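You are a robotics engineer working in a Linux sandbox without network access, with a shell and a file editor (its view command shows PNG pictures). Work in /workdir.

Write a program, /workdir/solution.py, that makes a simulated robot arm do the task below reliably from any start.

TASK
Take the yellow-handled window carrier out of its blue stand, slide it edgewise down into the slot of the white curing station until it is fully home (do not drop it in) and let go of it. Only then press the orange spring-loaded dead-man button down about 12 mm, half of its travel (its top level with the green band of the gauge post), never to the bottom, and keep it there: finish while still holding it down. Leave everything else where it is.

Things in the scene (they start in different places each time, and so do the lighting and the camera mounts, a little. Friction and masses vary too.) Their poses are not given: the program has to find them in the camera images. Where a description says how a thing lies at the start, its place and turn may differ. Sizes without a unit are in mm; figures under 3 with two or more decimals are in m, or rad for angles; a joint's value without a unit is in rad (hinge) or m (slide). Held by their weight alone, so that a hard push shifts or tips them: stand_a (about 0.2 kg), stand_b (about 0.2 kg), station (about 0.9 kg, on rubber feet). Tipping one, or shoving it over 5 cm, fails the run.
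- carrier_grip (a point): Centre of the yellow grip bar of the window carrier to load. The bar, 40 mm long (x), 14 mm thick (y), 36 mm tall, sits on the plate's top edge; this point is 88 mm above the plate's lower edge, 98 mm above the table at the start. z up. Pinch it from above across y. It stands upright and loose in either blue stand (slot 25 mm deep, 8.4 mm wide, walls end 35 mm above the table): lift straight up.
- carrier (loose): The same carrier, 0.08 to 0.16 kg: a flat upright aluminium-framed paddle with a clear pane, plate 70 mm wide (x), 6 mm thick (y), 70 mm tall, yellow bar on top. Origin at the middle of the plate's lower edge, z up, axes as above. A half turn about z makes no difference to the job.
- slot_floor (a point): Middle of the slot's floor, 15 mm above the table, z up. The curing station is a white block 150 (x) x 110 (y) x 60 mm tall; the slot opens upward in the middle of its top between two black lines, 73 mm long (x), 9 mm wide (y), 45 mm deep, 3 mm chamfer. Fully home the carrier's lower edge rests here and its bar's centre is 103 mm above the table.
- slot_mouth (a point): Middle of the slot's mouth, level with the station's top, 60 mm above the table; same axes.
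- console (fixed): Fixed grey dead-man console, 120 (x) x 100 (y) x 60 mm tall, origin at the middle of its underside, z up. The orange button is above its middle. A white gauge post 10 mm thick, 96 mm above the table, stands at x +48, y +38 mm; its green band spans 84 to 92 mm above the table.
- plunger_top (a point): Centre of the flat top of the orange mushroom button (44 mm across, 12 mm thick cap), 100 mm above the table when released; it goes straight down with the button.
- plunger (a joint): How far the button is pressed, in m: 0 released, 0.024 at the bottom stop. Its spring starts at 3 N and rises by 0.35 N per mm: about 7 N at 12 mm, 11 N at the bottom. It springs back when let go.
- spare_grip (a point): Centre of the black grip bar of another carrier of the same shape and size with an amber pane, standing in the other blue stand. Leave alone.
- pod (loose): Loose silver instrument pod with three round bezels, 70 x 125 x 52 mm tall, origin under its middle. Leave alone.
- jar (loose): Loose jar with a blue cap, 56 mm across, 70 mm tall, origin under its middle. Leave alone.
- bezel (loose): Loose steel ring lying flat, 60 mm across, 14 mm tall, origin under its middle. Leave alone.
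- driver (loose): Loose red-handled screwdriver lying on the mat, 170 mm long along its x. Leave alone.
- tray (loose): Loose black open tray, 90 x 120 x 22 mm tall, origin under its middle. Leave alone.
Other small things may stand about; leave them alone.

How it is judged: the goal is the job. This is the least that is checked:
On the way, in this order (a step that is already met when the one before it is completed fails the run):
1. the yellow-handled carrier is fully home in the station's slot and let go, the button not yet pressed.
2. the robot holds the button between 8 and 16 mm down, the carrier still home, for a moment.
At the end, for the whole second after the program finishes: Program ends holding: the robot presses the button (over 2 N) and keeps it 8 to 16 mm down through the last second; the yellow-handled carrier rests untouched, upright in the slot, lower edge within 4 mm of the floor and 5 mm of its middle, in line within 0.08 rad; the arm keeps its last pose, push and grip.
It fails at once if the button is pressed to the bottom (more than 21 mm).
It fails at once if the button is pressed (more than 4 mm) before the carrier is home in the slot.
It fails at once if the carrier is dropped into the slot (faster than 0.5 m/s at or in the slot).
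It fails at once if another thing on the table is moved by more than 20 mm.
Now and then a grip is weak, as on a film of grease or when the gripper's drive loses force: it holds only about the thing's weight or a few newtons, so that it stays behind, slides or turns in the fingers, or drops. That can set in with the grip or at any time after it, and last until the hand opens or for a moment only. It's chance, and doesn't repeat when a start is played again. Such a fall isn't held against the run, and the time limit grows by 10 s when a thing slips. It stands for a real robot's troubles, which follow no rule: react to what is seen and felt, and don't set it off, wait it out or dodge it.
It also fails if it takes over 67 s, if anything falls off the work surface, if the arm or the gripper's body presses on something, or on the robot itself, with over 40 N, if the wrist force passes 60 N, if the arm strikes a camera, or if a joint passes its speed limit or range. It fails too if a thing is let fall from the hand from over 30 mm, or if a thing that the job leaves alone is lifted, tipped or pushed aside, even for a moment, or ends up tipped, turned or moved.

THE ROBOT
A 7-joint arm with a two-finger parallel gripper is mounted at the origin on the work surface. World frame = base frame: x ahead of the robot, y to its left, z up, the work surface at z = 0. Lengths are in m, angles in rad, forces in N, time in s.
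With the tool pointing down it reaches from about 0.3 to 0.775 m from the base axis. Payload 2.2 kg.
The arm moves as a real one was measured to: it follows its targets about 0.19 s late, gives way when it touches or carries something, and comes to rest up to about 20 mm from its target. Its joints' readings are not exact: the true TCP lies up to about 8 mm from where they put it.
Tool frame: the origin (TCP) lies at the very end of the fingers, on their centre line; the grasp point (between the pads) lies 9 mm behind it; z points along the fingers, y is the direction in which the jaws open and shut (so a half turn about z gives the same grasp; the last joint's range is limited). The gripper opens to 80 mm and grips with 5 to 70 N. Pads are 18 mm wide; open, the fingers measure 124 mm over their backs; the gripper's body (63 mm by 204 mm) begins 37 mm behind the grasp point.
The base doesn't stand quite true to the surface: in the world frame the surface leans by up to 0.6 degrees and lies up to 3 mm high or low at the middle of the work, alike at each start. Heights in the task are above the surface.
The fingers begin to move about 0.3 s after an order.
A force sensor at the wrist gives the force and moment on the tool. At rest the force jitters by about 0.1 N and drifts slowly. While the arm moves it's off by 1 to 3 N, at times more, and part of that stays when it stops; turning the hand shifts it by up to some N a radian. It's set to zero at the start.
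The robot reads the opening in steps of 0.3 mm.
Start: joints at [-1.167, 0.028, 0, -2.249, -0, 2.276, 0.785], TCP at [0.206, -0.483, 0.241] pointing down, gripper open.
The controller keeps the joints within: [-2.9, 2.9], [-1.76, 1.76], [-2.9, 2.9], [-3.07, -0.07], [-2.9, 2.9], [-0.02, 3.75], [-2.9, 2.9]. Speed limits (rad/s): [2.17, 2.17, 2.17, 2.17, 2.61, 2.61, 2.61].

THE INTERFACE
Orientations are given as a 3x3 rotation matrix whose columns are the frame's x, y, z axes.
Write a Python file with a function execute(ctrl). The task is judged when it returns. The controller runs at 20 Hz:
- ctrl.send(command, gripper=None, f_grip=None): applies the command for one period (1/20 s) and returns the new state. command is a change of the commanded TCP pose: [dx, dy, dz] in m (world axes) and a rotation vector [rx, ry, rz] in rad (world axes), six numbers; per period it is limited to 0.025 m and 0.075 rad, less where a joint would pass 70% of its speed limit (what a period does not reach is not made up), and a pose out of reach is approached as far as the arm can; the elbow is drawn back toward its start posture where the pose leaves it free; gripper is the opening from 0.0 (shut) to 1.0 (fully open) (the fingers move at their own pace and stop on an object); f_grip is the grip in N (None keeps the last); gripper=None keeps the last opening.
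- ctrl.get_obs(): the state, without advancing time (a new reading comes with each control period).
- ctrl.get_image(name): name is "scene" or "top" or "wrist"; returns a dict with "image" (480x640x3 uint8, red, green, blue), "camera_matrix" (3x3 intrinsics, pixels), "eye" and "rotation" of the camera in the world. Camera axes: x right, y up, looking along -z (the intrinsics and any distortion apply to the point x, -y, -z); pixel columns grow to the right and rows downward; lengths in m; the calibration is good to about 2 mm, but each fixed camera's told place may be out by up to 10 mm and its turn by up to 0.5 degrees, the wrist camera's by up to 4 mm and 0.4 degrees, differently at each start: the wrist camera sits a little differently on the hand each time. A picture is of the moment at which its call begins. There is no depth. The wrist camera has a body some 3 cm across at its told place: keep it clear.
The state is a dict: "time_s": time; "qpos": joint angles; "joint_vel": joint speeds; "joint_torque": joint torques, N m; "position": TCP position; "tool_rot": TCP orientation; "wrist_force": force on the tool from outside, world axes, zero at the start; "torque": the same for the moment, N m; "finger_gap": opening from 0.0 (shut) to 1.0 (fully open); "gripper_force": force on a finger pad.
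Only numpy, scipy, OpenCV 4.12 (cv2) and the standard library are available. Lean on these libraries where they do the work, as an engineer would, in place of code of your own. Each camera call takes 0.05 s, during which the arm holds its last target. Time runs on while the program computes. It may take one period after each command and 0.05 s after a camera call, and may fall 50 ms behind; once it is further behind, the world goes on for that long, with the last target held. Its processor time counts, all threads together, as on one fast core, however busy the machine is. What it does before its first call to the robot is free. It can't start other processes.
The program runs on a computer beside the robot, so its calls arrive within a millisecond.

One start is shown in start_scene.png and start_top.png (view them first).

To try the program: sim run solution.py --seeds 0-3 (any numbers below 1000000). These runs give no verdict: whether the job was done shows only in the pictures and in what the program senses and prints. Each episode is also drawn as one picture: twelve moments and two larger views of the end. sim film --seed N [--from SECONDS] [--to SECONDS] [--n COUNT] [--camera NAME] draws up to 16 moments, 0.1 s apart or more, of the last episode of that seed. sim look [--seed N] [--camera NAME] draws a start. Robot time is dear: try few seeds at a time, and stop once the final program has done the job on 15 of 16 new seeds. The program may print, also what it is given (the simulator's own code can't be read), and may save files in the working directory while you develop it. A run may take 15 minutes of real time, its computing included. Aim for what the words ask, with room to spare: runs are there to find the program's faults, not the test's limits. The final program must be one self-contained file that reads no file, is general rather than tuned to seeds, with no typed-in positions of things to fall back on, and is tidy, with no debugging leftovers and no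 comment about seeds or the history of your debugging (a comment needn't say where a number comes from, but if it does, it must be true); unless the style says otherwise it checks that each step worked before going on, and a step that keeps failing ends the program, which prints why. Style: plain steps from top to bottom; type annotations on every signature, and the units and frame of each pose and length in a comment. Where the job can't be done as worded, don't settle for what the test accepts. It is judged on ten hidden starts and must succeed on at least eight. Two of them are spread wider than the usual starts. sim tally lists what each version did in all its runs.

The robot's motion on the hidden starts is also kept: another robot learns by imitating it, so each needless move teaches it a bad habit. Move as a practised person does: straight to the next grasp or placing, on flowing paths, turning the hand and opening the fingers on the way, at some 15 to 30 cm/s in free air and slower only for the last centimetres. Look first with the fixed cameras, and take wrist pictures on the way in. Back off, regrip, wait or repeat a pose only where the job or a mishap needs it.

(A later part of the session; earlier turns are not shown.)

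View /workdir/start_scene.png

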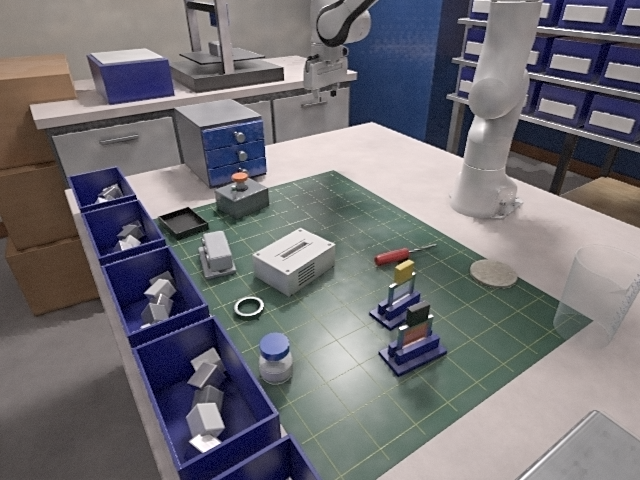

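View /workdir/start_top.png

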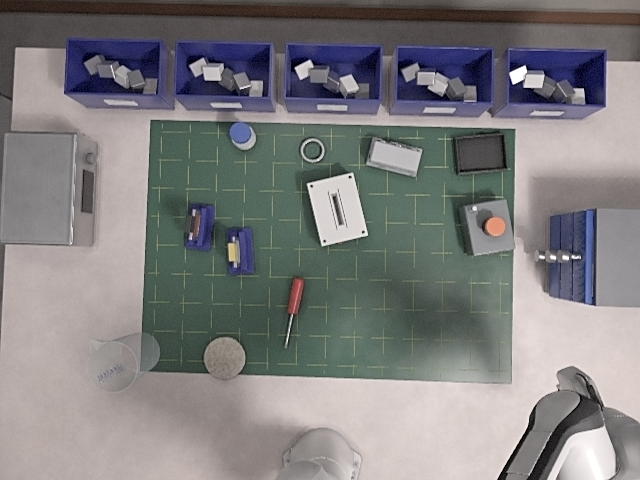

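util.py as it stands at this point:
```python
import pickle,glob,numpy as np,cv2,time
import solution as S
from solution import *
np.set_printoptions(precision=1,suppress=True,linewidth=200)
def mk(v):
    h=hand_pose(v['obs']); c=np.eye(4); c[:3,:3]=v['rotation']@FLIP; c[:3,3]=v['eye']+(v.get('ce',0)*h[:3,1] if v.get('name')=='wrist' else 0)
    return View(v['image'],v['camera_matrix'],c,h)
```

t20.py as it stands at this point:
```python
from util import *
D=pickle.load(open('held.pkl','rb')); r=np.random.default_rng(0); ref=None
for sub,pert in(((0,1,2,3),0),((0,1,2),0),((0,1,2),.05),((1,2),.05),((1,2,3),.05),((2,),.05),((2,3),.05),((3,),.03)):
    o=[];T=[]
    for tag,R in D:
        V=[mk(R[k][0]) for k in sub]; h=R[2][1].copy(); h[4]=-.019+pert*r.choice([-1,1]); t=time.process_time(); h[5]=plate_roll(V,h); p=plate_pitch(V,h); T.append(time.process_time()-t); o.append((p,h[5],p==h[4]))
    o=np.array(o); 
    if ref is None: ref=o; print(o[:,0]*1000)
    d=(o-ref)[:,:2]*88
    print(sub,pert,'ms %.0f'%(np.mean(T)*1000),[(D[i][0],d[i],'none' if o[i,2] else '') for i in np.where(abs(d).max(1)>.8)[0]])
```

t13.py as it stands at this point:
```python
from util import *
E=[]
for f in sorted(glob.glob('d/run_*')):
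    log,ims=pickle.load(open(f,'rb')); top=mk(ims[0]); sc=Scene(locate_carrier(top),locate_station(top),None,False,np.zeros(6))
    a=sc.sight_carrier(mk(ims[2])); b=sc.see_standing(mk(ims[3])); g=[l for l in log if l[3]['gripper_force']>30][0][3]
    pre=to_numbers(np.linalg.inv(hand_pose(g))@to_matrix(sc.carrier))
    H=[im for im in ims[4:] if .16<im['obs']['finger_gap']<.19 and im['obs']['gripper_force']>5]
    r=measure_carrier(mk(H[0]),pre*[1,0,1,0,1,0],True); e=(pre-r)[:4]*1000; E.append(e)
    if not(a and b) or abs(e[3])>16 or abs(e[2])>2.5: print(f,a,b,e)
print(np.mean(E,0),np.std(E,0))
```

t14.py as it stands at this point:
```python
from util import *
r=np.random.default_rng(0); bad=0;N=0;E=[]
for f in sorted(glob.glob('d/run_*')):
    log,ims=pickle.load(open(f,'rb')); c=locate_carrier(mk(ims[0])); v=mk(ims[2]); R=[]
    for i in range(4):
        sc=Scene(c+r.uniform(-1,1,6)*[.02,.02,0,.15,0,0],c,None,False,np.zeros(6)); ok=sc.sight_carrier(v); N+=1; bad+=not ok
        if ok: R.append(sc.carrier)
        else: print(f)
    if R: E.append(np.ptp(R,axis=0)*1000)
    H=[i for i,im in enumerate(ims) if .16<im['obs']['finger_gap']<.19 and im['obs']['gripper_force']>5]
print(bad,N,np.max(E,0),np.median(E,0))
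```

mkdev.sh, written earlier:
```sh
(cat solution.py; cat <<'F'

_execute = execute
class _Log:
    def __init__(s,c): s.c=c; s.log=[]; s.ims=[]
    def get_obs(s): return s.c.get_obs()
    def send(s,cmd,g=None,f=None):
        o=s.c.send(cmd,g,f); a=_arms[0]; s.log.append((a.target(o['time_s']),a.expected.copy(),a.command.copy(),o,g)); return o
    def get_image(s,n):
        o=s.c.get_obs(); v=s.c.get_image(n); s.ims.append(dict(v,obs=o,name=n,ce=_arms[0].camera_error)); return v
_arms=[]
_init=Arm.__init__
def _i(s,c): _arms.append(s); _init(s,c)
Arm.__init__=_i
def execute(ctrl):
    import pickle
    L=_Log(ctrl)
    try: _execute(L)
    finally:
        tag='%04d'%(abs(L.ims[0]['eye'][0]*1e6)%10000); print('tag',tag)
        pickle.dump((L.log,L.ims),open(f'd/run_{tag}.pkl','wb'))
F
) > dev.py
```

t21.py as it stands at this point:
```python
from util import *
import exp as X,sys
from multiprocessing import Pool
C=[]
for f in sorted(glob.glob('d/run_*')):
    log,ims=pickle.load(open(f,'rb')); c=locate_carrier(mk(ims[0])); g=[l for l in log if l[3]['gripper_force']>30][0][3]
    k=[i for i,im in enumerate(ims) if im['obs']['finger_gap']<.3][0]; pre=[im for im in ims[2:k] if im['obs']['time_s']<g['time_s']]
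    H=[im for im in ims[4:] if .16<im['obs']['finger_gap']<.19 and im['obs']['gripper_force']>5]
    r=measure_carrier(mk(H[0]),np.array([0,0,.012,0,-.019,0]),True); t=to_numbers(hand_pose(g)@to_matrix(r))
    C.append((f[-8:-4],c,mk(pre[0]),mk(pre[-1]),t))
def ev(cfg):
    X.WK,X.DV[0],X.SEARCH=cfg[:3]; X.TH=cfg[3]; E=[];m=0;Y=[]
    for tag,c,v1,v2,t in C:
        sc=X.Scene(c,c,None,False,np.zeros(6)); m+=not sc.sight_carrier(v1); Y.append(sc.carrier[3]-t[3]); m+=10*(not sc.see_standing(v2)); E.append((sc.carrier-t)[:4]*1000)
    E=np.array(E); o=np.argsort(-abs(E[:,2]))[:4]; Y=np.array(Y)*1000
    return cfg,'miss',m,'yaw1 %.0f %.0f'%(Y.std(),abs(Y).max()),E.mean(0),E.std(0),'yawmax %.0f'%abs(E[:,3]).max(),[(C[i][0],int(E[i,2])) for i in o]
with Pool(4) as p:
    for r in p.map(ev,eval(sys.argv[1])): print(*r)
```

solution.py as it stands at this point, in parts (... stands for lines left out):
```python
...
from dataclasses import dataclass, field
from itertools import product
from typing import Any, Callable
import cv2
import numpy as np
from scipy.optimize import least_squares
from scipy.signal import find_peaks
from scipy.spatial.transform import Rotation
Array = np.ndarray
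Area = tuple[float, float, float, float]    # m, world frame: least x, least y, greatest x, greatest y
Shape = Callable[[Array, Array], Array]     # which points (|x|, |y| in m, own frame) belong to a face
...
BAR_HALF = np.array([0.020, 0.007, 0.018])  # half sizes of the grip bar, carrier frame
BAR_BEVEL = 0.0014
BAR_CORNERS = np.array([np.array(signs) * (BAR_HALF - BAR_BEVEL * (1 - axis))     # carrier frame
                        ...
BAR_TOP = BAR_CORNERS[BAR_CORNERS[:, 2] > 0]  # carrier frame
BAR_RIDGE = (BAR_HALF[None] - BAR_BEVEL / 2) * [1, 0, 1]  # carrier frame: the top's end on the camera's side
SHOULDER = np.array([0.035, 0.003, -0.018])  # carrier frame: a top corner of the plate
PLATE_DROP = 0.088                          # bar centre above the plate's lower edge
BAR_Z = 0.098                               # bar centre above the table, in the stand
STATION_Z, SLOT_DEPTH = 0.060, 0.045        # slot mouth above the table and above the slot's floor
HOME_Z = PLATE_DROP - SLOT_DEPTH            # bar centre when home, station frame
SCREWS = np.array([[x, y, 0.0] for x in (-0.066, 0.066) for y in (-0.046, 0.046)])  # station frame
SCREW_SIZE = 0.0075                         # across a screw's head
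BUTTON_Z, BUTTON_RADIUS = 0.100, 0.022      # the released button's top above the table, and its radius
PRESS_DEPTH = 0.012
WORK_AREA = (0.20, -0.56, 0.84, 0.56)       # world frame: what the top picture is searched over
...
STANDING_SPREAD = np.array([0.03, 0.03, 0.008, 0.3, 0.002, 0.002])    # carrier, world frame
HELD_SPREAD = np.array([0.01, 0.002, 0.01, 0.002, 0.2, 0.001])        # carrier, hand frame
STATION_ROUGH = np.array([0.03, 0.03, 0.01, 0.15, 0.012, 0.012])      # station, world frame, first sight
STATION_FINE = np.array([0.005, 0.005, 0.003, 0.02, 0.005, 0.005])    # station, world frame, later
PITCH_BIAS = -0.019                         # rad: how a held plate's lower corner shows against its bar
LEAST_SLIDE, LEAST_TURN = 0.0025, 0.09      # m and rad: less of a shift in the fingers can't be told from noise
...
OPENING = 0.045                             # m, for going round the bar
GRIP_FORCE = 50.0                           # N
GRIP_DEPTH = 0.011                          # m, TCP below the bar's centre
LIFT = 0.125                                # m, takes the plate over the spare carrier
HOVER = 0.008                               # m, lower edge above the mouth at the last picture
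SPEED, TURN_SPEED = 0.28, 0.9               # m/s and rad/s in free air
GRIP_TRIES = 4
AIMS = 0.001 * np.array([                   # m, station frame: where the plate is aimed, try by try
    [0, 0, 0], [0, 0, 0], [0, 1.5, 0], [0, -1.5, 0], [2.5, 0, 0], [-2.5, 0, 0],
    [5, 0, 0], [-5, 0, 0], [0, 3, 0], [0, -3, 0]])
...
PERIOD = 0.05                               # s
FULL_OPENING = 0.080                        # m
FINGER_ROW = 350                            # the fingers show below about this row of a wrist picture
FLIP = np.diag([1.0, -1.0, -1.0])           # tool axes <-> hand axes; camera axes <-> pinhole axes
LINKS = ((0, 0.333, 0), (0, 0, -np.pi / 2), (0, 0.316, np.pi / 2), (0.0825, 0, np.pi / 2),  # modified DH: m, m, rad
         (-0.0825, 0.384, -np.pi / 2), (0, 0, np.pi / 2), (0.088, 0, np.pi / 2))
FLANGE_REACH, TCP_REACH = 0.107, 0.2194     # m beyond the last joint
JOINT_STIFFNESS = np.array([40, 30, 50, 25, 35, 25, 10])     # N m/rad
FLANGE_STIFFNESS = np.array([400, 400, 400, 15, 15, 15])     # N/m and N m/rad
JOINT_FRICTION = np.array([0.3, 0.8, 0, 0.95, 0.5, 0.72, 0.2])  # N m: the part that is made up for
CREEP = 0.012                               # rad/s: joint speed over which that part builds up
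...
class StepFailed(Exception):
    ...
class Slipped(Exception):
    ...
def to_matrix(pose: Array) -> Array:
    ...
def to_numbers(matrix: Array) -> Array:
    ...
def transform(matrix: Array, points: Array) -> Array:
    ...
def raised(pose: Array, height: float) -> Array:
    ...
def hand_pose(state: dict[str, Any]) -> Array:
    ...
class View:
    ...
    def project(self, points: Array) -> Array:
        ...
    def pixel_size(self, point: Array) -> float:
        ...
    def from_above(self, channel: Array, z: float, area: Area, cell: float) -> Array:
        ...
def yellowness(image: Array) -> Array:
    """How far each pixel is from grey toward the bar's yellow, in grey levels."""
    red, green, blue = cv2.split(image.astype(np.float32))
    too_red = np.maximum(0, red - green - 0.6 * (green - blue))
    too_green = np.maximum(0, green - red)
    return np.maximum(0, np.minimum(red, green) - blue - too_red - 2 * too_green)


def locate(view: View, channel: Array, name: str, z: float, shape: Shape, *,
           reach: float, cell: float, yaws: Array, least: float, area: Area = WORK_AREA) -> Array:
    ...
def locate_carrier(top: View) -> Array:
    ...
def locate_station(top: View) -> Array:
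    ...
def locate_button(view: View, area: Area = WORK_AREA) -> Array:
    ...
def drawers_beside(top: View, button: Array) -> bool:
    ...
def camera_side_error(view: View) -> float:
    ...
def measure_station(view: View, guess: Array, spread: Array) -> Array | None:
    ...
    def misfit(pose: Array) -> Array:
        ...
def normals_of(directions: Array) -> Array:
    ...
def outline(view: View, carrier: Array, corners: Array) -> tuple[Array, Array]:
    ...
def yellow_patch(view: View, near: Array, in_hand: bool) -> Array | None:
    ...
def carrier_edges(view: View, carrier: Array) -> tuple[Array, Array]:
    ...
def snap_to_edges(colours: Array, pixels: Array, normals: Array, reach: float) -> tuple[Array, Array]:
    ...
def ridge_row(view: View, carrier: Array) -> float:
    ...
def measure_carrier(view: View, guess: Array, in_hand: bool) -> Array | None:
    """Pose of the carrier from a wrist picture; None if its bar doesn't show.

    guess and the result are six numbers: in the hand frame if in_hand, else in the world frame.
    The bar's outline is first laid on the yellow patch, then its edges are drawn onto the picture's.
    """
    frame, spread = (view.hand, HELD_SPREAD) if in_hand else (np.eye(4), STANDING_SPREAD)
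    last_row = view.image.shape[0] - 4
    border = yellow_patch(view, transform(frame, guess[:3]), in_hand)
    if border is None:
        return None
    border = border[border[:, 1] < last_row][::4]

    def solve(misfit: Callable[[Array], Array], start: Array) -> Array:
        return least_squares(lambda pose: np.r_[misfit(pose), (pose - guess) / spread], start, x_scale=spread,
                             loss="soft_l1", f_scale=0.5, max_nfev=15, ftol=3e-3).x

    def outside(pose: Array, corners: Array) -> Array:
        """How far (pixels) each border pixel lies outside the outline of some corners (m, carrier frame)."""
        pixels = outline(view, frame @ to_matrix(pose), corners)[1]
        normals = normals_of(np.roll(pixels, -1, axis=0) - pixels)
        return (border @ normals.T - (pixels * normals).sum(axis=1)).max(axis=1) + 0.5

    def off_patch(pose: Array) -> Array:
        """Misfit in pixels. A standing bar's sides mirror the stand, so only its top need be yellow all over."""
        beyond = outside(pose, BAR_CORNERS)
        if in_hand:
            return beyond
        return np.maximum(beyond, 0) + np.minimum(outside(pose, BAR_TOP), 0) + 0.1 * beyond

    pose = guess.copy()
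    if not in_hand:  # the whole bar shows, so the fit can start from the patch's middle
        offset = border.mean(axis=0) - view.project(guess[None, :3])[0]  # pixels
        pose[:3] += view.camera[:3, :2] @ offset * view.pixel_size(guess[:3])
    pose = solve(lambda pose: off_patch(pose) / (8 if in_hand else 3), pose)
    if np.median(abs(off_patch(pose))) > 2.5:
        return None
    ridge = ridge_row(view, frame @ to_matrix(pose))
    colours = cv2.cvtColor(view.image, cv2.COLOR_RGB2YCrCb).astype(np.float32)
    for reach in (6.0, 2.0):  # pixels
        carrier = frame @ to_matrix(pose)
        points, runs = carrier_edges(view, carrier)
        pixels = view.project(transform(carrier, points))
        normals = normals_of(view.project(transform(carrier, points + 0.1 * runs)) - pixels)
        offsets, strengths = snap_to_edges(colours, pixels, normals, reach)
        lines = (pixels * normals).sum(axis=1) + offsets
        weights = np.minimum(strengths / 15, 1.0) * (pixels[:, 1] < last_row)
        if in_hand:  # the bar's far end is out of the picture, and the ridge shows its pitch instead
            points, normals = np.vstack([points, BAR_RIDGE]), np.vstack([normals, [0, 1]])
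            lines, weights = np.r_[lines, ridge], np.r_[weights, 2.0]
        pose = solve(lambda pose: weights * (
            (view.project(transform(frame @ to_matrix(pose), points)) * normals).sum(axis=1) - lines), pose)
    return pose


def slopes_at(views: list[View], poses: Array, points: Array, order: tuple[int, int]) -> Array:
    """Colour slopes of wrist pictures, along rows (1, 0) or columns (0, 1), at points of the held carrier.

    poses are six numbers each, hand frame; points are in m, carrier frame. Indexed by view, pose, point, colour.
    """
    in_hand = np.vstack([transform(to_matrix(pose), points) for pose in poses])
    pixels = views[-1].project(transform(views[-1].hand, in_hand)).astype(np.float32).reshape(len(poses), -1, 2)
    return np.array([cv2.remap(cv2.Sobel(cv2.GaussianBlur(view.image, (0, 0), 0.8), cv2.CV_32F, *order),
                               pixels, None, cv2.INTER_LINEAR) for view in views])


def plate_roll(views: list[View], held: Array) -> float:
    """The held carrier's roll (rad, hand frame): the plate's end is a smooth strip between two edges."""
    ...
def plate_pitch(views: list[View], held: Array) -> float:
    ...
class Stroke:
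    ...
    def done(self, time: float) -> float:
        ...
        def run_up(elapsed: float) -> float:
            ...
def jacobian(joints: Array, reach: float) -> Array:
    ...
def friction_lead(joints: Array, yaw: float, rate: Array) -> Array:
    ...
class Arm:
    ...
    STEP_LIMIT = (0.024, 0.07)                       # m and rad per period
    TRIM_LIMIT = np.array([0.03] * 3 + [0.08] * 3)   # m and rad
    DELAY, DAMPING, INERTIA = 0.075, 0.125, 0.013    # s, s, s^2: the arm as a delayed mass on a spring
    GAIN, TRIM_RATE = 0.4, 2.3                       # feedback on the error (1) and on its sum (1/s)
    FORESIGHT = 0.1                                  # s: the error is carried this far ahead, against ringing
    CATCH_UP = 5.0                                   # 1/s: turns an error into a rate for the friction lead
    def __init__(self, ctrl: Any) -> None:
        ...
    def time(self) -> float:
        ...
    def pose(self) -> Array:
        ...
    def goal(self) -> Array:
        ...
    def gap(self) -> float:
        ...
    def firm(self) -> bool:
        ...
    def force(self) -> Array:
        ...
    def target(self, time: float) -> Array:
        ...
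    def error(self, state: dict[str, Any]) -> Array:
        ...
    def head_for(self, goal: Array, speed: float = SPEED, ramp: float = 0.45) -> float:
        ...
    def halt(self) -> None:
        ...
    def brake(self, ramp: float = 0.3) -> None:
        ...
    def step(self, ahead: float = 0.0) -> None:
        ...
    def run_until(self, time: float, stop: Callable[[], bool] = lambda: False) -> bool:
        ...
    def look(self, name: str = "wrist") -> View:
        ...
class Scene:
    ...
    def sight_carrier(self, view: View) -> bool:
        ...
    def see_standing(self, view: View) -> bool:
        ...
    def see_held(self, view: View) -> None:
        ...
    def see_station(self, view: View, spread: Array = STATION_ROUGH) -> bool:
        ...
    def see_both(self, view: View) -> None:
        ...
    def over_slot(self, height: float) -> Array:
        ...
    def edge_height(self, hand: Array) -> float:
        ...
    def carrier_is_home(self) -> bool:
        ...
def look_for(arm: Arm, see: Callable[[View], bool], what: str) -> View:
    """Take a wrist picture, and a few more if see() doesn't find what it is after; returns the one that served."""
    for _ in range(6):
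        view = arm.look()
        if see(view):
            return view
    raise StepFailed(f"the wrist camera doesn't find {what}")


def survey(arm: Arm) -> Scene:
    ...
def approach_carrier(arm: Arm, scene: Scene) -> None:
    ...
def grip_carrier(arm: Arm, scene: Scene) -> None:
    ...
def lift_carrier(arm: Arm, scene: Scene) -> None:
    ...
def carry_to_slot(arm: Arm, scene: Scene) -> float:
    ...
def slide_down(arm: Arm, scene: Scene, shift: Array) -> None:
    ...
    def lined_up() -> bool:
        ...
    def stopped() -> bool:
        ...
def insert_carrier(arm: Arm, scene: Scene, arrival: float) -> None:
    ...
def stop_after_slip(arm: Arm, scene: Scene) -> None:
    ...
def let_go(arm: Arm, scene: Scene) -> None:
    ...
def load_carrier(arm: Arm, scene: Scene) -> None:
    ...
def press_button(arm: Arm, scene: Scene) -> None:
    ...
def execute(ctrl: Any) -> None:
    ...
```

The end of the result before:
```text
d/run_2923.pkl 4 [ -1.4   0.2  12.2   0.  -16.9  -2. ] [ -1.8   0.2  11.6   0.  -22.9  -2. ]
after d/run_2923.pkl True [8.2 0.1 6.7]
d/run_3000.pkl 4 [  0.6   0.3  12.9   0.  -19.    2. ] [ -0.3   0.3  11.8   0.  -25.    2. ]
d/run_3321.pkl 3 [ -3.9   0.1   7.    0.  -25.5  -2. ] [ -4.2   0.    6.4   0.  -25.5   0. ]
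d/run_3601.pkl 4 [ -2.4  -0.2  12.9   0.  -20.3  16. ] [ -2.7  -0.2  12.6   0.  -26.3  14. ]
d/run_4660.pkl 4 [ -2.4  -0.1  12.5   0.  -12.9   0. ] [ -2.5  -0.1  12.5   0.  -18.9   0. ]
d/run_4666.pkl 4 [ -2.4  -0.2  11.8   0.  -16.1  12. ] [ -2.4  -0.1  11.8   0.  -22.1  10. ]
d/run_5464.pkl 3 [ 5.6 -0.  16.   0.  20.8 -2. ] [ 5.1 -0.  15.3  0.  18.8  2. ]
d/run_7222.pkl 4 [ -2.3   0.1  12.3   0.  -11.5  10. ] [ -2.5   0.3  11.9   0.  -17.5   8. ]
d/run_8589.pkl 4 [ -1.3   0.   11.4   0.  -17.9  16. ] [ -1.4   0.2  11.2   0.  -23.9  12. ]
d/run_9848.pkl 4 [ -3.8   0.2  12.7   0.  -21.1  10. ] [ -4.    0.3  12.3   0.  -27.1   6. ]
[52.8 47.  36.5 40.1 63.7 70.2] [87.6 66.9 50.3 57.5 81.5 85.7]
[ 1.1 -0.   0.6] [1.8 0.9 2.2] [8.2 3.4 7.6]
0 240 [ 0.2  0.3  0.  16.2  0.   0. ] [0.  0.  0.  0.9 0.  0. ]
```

```bash
cd /workdir && cat > t23.py <<'E'
from util import *
import v14,os
P=[];out=[]
for f in sorted(glob.glob('d/run_*'),key=os.path.getmtime):
    log,ims=pickle.load(open(f,'rb')); top=mk(ims[0]); sc=Scene(locate_carrier(top),locate_station(top),None,False,np.zeros(6)); r=sc.carrier.copy()
    sc.sight_carrier(mk(ims[2])); sc.see_standing(mk(ims[3])); sc.station[:3]+=sc.carrier[:3]-r[:3]
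    I=[i for i,im in enumerate(ims) if .16<im['obs']['finger_gap']<.19 and im['obs']['gripper_force']>5]
    k=[i for i in I if np.linalg.norm(ims[i]['obs']['position'][:2]-sc.station[:2])<.04 and ims[i]['obs']['position'][2]<.205][0]
    sc.see_station(mk(ims[k-1])); sc.see_station(mk(ims[k]),STATION_FINE); sc.see_station(mk(ims[k+1]),STATION_FINE)
    if I[-1]+1>=len(ims): continue
    v=mk(ims[I[-1]+1]); g=raised(sc.station,HOME_Z); ps=[m(v,g,False) for m in(measure_carrier,v14.measure_carrier)]
    e=[transform(np.linalg.inv(to_matrix(sc.station)),p[:3])*1000-[0,0,43] for p in ps]; P.append(e)
    if abs(e[0]).max()>4.5:
        print(f,*e,ims[I[-1]+1]['obs']['position'][2]-g[2]); im=v.image[:,:,::-1].copy()
        cv2.polylines(im,[outline(v,to_matrix(ps[0]),BAR_CORNERS)[1].astype(np.int32)],True,(0,0,255)); cv2.polylines(im,[yellow_patch(v,g[:3],False)],True,(255,0,255)); out.append(im[120:,220:440])
P=np.array(P); print(P.mean(0),P.std(0)); cv2.imwrite('m.png',cv2.resize(np.hstack(out),None,fx=1.5,fy=1.5))
E
python t23.py
```

View /workdir/m.png

```text
d/run_6859.pkl [6.7 1.9 6.3] [0.4 2.4 0.7] 0.017047396849015184
d/run_2923.pkl [8.2 0.1 6.7] [ 1.1 -0.4 -0.2] 0.022685156926372074
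d/run_7246.pkl [5.8 0.6 5.2] [-0.   0.  -0.3] 0.021557287263055225
d/run_2660.pkl [4.9 1.  7.6] [1.9 0.6 4.9] 0.023190130057334335
d/run_4954.pkl [ 5.1 -1.   3.2] [ 0.9 -1.5 -0.7] 0.021756734297120772
d/run_5135.pkl [ 4.7 -0.2  4.8] [ 0.8 -0.1  2.1] 0.022466086565099172
[[ 1.1 -0.   0.6]
 [ 0.5 -0.1  0.1]] [[1.8 0.9 2.2]
 [0.8 0.9 1.4]]
```

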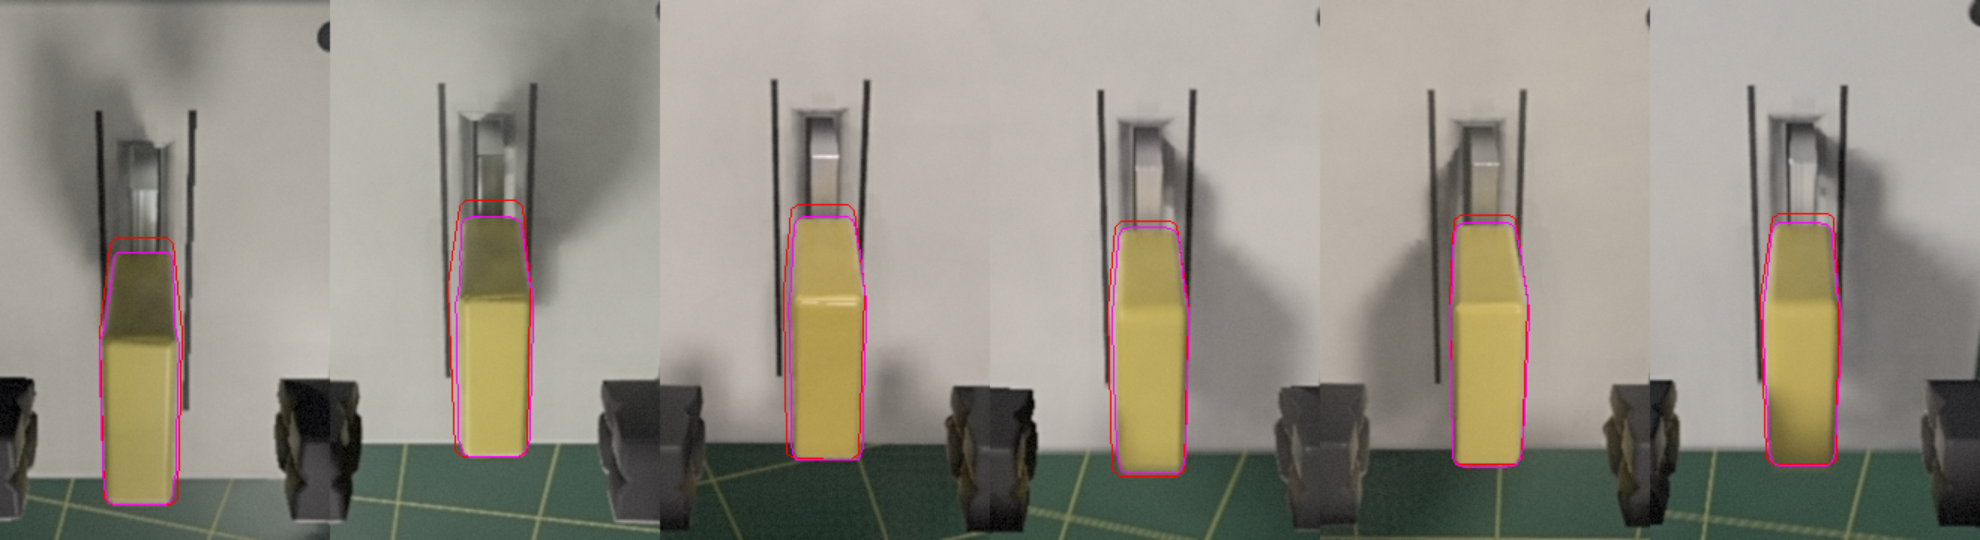

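```bash
cd /workdir && cat > t24.py <<'E'
exec(open('t21.py').read().split('def ev')[0])
A=[]
for f in sorted(glob.glob('d/run_*')):
    log,ims=pickle.load(open(f,'rb')); top=mk(ims[0]); sc=Scene(locate_carrier(top),locate_station(top),None,False,np.zeros(6)); r=sc.carrier.copy()
    sc.sight_carrier(mk(ims[2])); sc.see_standing(mk(ims[3])); sc.station[:3]+=sc.carrier[:3]-r[:3]
    I=[i for i,im in enumerate(ims) if .16<im['obs']['finger_gap']<.19 and im['obs']['gripper_force']>5]
    k=[i for i in I if np.linalg.norm(ims[i]['obs']['position'][:2]-sc.station[:2])<.04 and ims[i]['obs']['position'][2]<.205][0]
    sc.see_station(mk(ims[k-1])); sc.see_station(mk(ims[k]),STATION_FINE); sc.see_station(mk(ims[k+1]),STATION_FINE)
    if I[-1]+1<len(ims): A.append((mk(ims[I[-1]+1]),sc.station))
def ev(cfg):
    X.WK,X.DV[0],X.SEARCH,X.TH,X.STANDING_SPREAD[5]=cfg; E=[];m=0;Y=[]
    for tag,c,v1,v2,t in C:
        sc=X.Scene(c,c,None,False,np.zeros(6)); m+=not sc.sight_carrier(v1); Y.append(sc.carrier[3]-t[3]); m+=10*(not sc.see_standing(v2)); E.append((sc.carrier-t)[:4]*1000)
    P=[]
    for v,st in A:
        p=X.measure_carrier(v,raised(st,HOME_Z),False)
        if p is None: m+=100
        else: P.append(transform(np.linalg.inv(to_matrix(st)),p[:3])*1000-[0,0,43])
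    E=np.array(E); Y=np.array(Y)*1000; P=np.array(P)
    return cfg,'miss',m,'yaw1 %.0f %.0f'%(Y.std(),abs(Y).max()),E.std(0),abs(E).max(0),'after',P.std(0),abs(P).max(0)
with Pool(4) as p:
    for r in p.map(ev,eval(sys.argv[1])): print(*r)
E
python t24.py "[(w,d,s,th,ro) for th in (14,22) for w,d,s,ro in ((.1,3,0,.002),(.3,3,0,.002),(.3,8,0,.002),(.5,5,0,.002),(.1,3,0,.03),(.3,4,0,.03),(.1,3,1,.002),(.3,4,1,.002))]"
```

```text
(0.1, 3, 0, 14, 0.002) miss 0 yaw1 20 63 [0.6 1.  0.6 7. ] [ 2.7  2.1  3.  30.1] after [1.8 0.9 2.2] [8.2 3.4 7.6]
(0.3, 3, 0, 14, 0.002) miss 0 yaw1 23 91 [0.6 1.  0.6 8.7] [ 2.7  2.1  2.9 49.1] after [1.2 0.9 1.6] [6.  3.4 4.9]
(0.3, 8, 0, 14, 0.002) miss 0 yaw1 28 106 [0.6 1.  0.6 8.6] [ 2.6  2.1  3.  47.2] after [0.8 0.9 1.5] [2.5 3.4 4.7]
(0.5, 5, 0, 14, 0.002) miss 0 yaw1 27 106 [0.8 1.  1.1 7.2] [ 2.7  2.1  6.4 28.3] after [0.8 0.9 1.4] [2.1 3.4 4.7]
(0.1, 3, 0, 14, 0.03) miss 0 yaw1 25 105 [0.6 1.  0.6 8.1] [ 2.8  2.2  3.  29.8] after [1.9 0.9 2.2] [8.3 3.2 6.9]
(0.3, 4, 0, 14, 0.03) miss 0 yaw1 24 107 [0.6 1.  0.6 7.9] [ 2.8  2.2  2.9 30.7] after [1.4 0.9 1.8] [7.6 3.2 6.2]
(0.1, 3, 1, 14, 0.002) miss 0 yaw1 22 101 [0.6 1.  0.6 7.4] [ 2.7  2.1  3.  34.6] after [4.9 1.  4.7] [15.5  2.5 14.8]
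(0.3, 4, 1, 14, 0.002) miss 0 yaw1 21 101 [0.6 1.  0.6 6.9] [ 2.7  2.1  2.9 31.9] after [5.  0.9 4.9] [16.   2.3 15. ]
(0.1, 3, 0, 22, 0.002) miss 0 yaw1 26 110 [1.1 1.  0.6 8.6] [ 5.5  2.1  3.  49. ] after [1.  1.  1.5] [3.1 3.5 4.9]
(0.3, 3, 0, 22, 0.002) miss 0 yaw1 27 102 [1.1 1.  1.3 9.7] [ 6.1  2.1  9.7 48.7] after [1.  1.  1.5] [3.5 3.5 4.9]
(0.3, 8, 0, 22, 0.002) miss 0 yaw1 28 105 [1.5 0.9 0.7 8.7] [ 9.1  2.1  3.  50.8] after [1.  1.  1.5] [3.7 3.4 4.9]
(0.5, 5, 0, 22, 0.002) miss 0 yaw1 23 100 [ 1.1  1.   1.3 10. ] [ 6.2  2.1  9.5 52.8] after [1.  0.9 1.5] [3.8 3.4 4.9]
(0.1, 3, 0, 22, 0.03) miss 0 yaw1 24 96 [1.  0.9 0.7 8.7] [ 5.1  2.2  3.  37.1] after [1.  0.9 1.5] [3.3 3.2 4.6]
(0.3, 4, 0, 22, 0.03) miss 0 yaw1 23 92 [ 1.2  0.9  1.2 10.8] [ 6.4  2.2  8.3 50.2] after [1.1 0.9 1.5] [4.3 3.2 4.6]
(0.1, 3, 1, 22, 0.002) miss 0 yaw1 23 103 [0.6 1.  1.3 8.2] [ 4.1  2.1  9.1 36.9] after [4.5 0.9 4.4] [13.9  2.5 14.6]
(0.3, 4, 1, 22, 0.002) miss 0 yaw1 22 102 [2.  1.  0.7 9.4] [13.1  2.1  2.9 46.8] after [4.5 0.9 4.4] [13.9  2.5 14.5]
```

```bash
cd /workdir && sed -i 's/+ 0.1 \* beyond/+ 0.3 * beyond/; s| / (8 if in_hand else 3)| / 8|' solution.py && sh mkdev.sh && cp dev.py f2.py && cat >> f2.py <<'E'
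_lc=lift_carrier
def lift_carrier(arm,sc):
    _lc(arm,sc); sc.held+=[0.003,0,0.012,0,0.04,0.04]
E
sim run dev.py --seeds 300,203 2>&1 | grep -v -e drawn -e printed;  sim run f2.py --seeds 300,58 2>&1 | grep -v -e drawn -e printed
```

```text
seed 300: ran (17.6 s, 0.05 s of it while the program computed)
  peaks (forces smoothed over 0.04 s; joint_speed as a share of its limit): {'wrist_N': 8.11, 'joint_speed': 0.46}
    5.95 carrier True [-2.   0.2 -2.8 -0.7 14.3 -0.4] 50
    10.95 mouth [ 0.8 -0.2] maxF [0.6 0.8 1.1] [-0.7  1.9  4.5] h -46.2
       rel [ 0.7 -0.3 42.7] True
    The carrier is home and the button is held 12.2 mm down with 7.3 N.
    tag 1597
seed 203: ran (16.05 s, 0.05 s of it while the program computed)
  peaks (forces smoothed over 0.04 s; joint_speed as a share of its limit): {'wrist_N': 7.33, 'joint_speed': 0.35}
    6.60 carrier True [ -0.6   0.1  -0.8   0.9 -50.9   0.6] 50
    7.25 carrier True [ -0.3  -0.   -0.7   4.5 -67.2   1.7] 50
    7.95 carrier True [ -0.2   0.1  -0.2  -0.2 -59.6  -0. ] 50
    10.15 mouth [ 0.6 -0.8] maxF [0.8 0.4 1.2] [-2.5  0.2  6.3] h -46.8
    10.20 carrier True [ -0.1  -0.1  -0.3  -0.3 -71.2  -0.1] 50
       rel [ 0.8 -0.7 42.7] False
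    The carrier is home and the button is held 11.8 mm down with 7.0 N.
    tag 3321
2 run
seed 300: ran (17.83 s, 0.33 s of it while the program computed)
  peaks (forces smoothed over 0.04 s; joint_speed as a share of its limit): {'wrist_N': 8.16, 'joint_speed': 0.46}
    7.62 carrier True [ -3.8   0.3 -13.7  -8.7 -52.3  -0.2] 49
    11.18 mouth [ 0.6 -0.4] maxF [0.6 1.3 3.3] [-0.4  0.7  4. ] h -46.2
       rel [ 1.2  0.3 42.7] True
    The carrier is home and the button is held 12.2 mm down with 7.3 N.
    tag 1597
seed 58: ran (18.4 s)
  peaks (forces smoothed over 0.04 s; joint_speed as a share of its limit): {'wrist_N': 8.29, 'joint_speed': 0.36}
    8.10 carrier True [ -2.6   0.1 -11.5  -1.5 -26.9 -24.8] 50
    11.65 mouth [0.5 0.3] maxF [0.9 0.6 0.9] [-0.8  0.2  5.3] h -46.5
       rel [ 0.3  0.4 42.2] False
    The carrier is home and the button is held 12.2 mm down with 7.5 N.
    tag 2898
2 run
```

```bash
cd /workdir && python - <<'E'
from util import *
for tag in('1597','2898','3321'):
    log,ims=pickle.load(open(f'd/run_{tag}.pkl','rb')); t=np.array([l[3]['time_s'] for l in log]); d=np.diff(t); print(tag,t[0],[(float(round(a,2)),float(round(b,3))) for a,b in zip(t,d) if b>.052])
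E
```

```text
1597 0.225 [(3.22, 0.15), (3.88, 0.15), (5.92, 0.1), (7.58, 0.15), (8.22, 0.15), (8.93, 0.158), (11.18, 0.1), (12.23, 0.1), (14.03, 0.1)]
2898 0.15 [(3.6, 0.1), (4.25, 0.1), (6.3, 0.1), (8.05, 0.1), (8.7, 0.1), (9.4, 0.1), (11.65, 0.1), (12.7, 0.1), (14.65, 0.1)]
3321 0.2 [(2.65, 0.1), (3.3, 0.1), (5.35, 0.1), (6.55, 0.1), (7.2, 0.1), (7.9, 0.1), (10.15, 0.1), (11.2, 0.1), (12.3, 0.1)]
```

```bash
cd /workdir && python -c "
import cProfile,pstats
cProfile.run(open('t22.py').read(),'p.out'); pstats.Stats('p.out').sort_stats('tottime').print_stats(22)" | cut -c1-170 | tail -34; python -c "
import cProfile,pstats
pstats.Stats('/workdir/p.out').sort_stats('cumtime').print_stats('solution',22)" | cut -c1-170 | tail -26
```

```text
[55.5 51.6 46.8 53.7 81.  85.3] [ 74.2  83.3  70.3  75.1 115.6 103.3]
[ 0.5 -0.   0.2] [0.8 0.9 1.5] [2.5 3.4 4.7]
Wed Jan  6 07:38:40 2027    p.out

         9118303 function calls (9087755 primitive calls) in 34.145 seconds

   Ordered by: internal time
   List reduced from 3462 to 22 due to restriction <22>

   ncalls  tottime  percall  cumtime  percall filename:lineno(function)
     3172    3.177    0.001    3.177    0.001 {matchTemplate}
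    81323    2.142    0.000    3.106    0.000 /workdir/solution.py:88(to_matrix)
   197494    1.563    0.000    1.563    0.000 {method 'reduce' of 'numpy.ufunc' objects}
     1033    1.549    0.001    1.549    0.001 {GaussianBlur}
      488    1.243    0.003    2.526    0.005 /workdir/solution.py:146(yellowness)
      488    0.977    0.002    0.977    0.002 {split}
       61    0.920    0.015    0.920    0.015 {built-in method _pickle.load}
      850    0.907    0.001    0.907    0.001 {Sobel}
   115292    0.792    0.000    0.792    0.000 {method 'astype' of 'numpy.ndarray' objects}
    65036    0.768    0.000    0.768    0.000 /workdir/solution.py:129(project)
    83641    0.637    0.000    0.637    0.000 /workdir/solution.py:101(transform)
    23344    0.582    0.000    4.122    0.000 /workdir/solution.py:332(outside)
     1098    0.464    0.000    0.464    0.000 {morphologyEx}
     1704    0.389    0.000    0.389    0.000 {remap}
    24198    0.328    0.000    0.328    0.000 {convexHull}
  1025768    0.328    0.000    0.373    0.000 {built-in method builtins.isinstance}



   ncalls  tottime  percall  cumtime  percall filename:lineno(function)
      427    0.147    0.000   20.533    0.048 /workdir/solution.py:315(measure_carrier)
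     1281    0.018    0.000   14.855    0.012 /workdir/solution.py:328(solve)
      244    0.009    0.000   10.707    0.044 /workdir/solution.py:594(see_held)
      122    0.005    0.000   10.152    0.083 /workdir/solution.py:610(see_both)
    46960    0.177    0.000    7.753    0.000 /workdir/solution.py:329(<lambda>)
      122    0.005    0.000    6.457    0.053 /workdir/solution.py:586(see_standing)
    15262    0.088    0.000    4.211    0.000 /workdir/solution.py:338(off_patch)
    14835    0.043    0.000    4.137    0.000 /workdir/solution.py:349(<lambda>)
    23344    0.582    0.000    4.122    0.000 /workdir/solution.py:332(outside)
      122    0.258    0.002    4.067    0.033 /workdir/solution.py:154(locate)
       61    0.003    0.000    3.388    0.056 /workdir/solution.py:577(sight_carrier)
      244    0.054    0.000    3.149    0.013 /workdir/solution.py:370(slopes_at)
    81323    2.142    0.000    3.106    0.000 /workdir/solution.py:88(to_matrix)
      427    0.084    0.000    2.915    0.007 /workdir/solution.py:271(yellow_patch)
       61    0.006    0.000    2.623    0.043 /workdir/solution.py:187(locate_station)
       61    0.007    0.000    2.566    0.042 /workdir/solution.py:179(locate_carrier)
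      488    1.243    0.003    2.526    0.005 /workdir/solution.py:146(yellowness)
    32125    0.327    0.000    2.391    0.000 /workdir/solution.py:365(<lambda>)
      122    0.034    0.000    1.896    0.016 /workdir/solution.py:391(plate_pitch)
      122    0.040    0.000    1.883    0.015 /workdir/solution.py:381(plate_roll)
      183    0.004    0.000    1.798    0.010 /workdir/solution.py:603(see_station)
      183    0.241    0.001    1.794    0.010 /workdir/solution.py:225(measure_station)
```

```bash
cd /workdir && python - <<'E'
s=open('solution.py').read()
def rep(a,b):
    global s
    assert s.count(a)==1,a
    s=s.replace(a,b)
rep('''    red, green, blue = cv2.split(image.astype(np.float32))
    too_red = np.maximum(0, red - green - 0.6 * (green - blue))
    too_green = np.maximum(0, green - red)
    return np.maximum(0, np.minimum(red, green) - blue - too_red - 2 * too_green)
''','''    red, green, blue = cv2.split(image)  # 8 bits each, so the differences below stop at zero
    too_red = cv2.transform(image, np.array([[1.0, -1.6, 0.6]]))
    too_green = cv2.addWeighted(green, 2, red, -2, 0)
    return cv2.subtract(cv2.subtract(cv2.min(red, green), blue), cv2.add(too_red, too_green)).astype(np.float32)
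''')
rep('''    pixels = views[-1].project(transform(views[-1].hand, in_hand)).astype(np.float32).reshape(len(poses), -1, 2)
    return np.array([cv2.remap(cv2.Sobel(cv2.GaussianBlur(view.image, (0, 0), 0.8), cv2.CV_32F, *order),
                               pixels, None, cv2.INTER_LINEAR) for view in views])
''','''    pixels = views[-1].project(transform(views[-1].hand, in_hand))
    size, middle = np.ptp(pixels, axis=0).astype(int) + 12, (pixels.min(axis=0) + pixels.max(axis=0)) / 2
    patches = [cv2.GaussianBlur(cv2.getRectSubPix(view.image, size, middle), (0, 0), 0.7) for view in views]
    pixels = (pixels - middle + (size - 1) / 2).astype(np.float32).reshape(len(poses), -1, 2)
    return np.array([cv2.remap(cv2.Sobel(patch, cv2.CV_32F, *order), pixels, None, cv2.INTER_LINEAR)
                     for patch in patches])
''')
rep("for _ in range(6):","for _ in range(6):")
open('solution.py','w').write(s)
E
awk 'length>120' solution.py; python t20.py | tail -8; python t22.py; python t13.py; python t14.py
```

```text
(0, 1, 2, 3) 0 ms 8 []
(0, 1, 2) 0 ms 8 [('5464', array([-1.1,  0. ]), '')]
(0, 1, 2) 0.05 ms 9 [('5135', array([-0. , -0.9]), ''), ('5464', array([-1.1,  0.2]), '')]
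(1, 2) 0.05 ms 8 [('5275', array([-4.8, -6.7]), 'none')]
(1, 2, 3) 0.05 ms 9 [('5135', array([-0. ,  0.9]), ''), ('5464', array([-7.9,  0. ]), 'none'), ('8630', array([3.7, 0. ]), 'none')]
(2,) 0.05 ms 8 [('1597', array([-0.2, -1.1]), ''), ('3000', array([ 4.2, -1.1]), 'none'), ('4808', array([-0.2,  1.2]), ''), ('5464', array([-7.9,  0. ]), 'none'), ('6174', array([ 4.6, -0.4]), 'none')]
(2, 3) 0.05 ms 9 [('3000', array([-0.2, -0.9]), ''), ('8630', array([-5.1, -0.9]), 'none')]
(3,) 0.03 ms 8 [('0326', array([-2.5,  0.5]), 'none'), ('7914', array([0.2, 0.9]), ''), ('8630', array([1.9, 0.2]), 'none')]
d/run_3000.pkl 4 [  0.6   0.3  12.9   0.  -17.    2. ] [ -0.3   0.3  11.8   0.  -25.    2. ]
d/run_3321.pkl 4 [ -3.8  -0.2   9.7   0.  -20.4  14. ] [ -4.   -0.1   9.5   0.  -26.4  14. ]
d/run_4886.pkl 4 [ -2.2  -0.   12.2   0.  -25.2  16. ] [ -2.6   0.2  11.5   0.  -33.2  16. ]
d/run_5464.pkl 3 [ 5.6 -0.  16.1  0.  19.  -2. ] [ 5.1 -0.  15.3  0.  17.   2. ]
d/run_8592.pkl 4 [ -2.2   0.    8.8   0.  -25.7  -8. ] [ -2.4  -0.    8.5   0.  -31.7  -8. ]
[37.2 33.9 30.3 35.2 42.9 43.3] [60.4 52.7 40.9 49.9 59.9 57.3]
[ 0.5 -0.   0.2] [0.8 0.9 1.5] [2.5 3.4 4.7]
d/run_2660.pkl True True [ 2.1 -1.8  2.9 11.9]
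d/run_3000.pkl True True [ 1.3 -1.3  0.7 22.1]
d/run_5464.pkl True True [ 2.1  0.1  1.2 29. ]
d/run_9263.pkl True True [  2.2   0.7   0.8 -30.2]
[ 1.6 -0.5  0.6  3.9] [0.5 0.9 0.6 8.1]
0 244 [ 0.5  0.3  0.  34.4  0.   0. ] [0.  0.  0.  1.4 0.  0. ]
```

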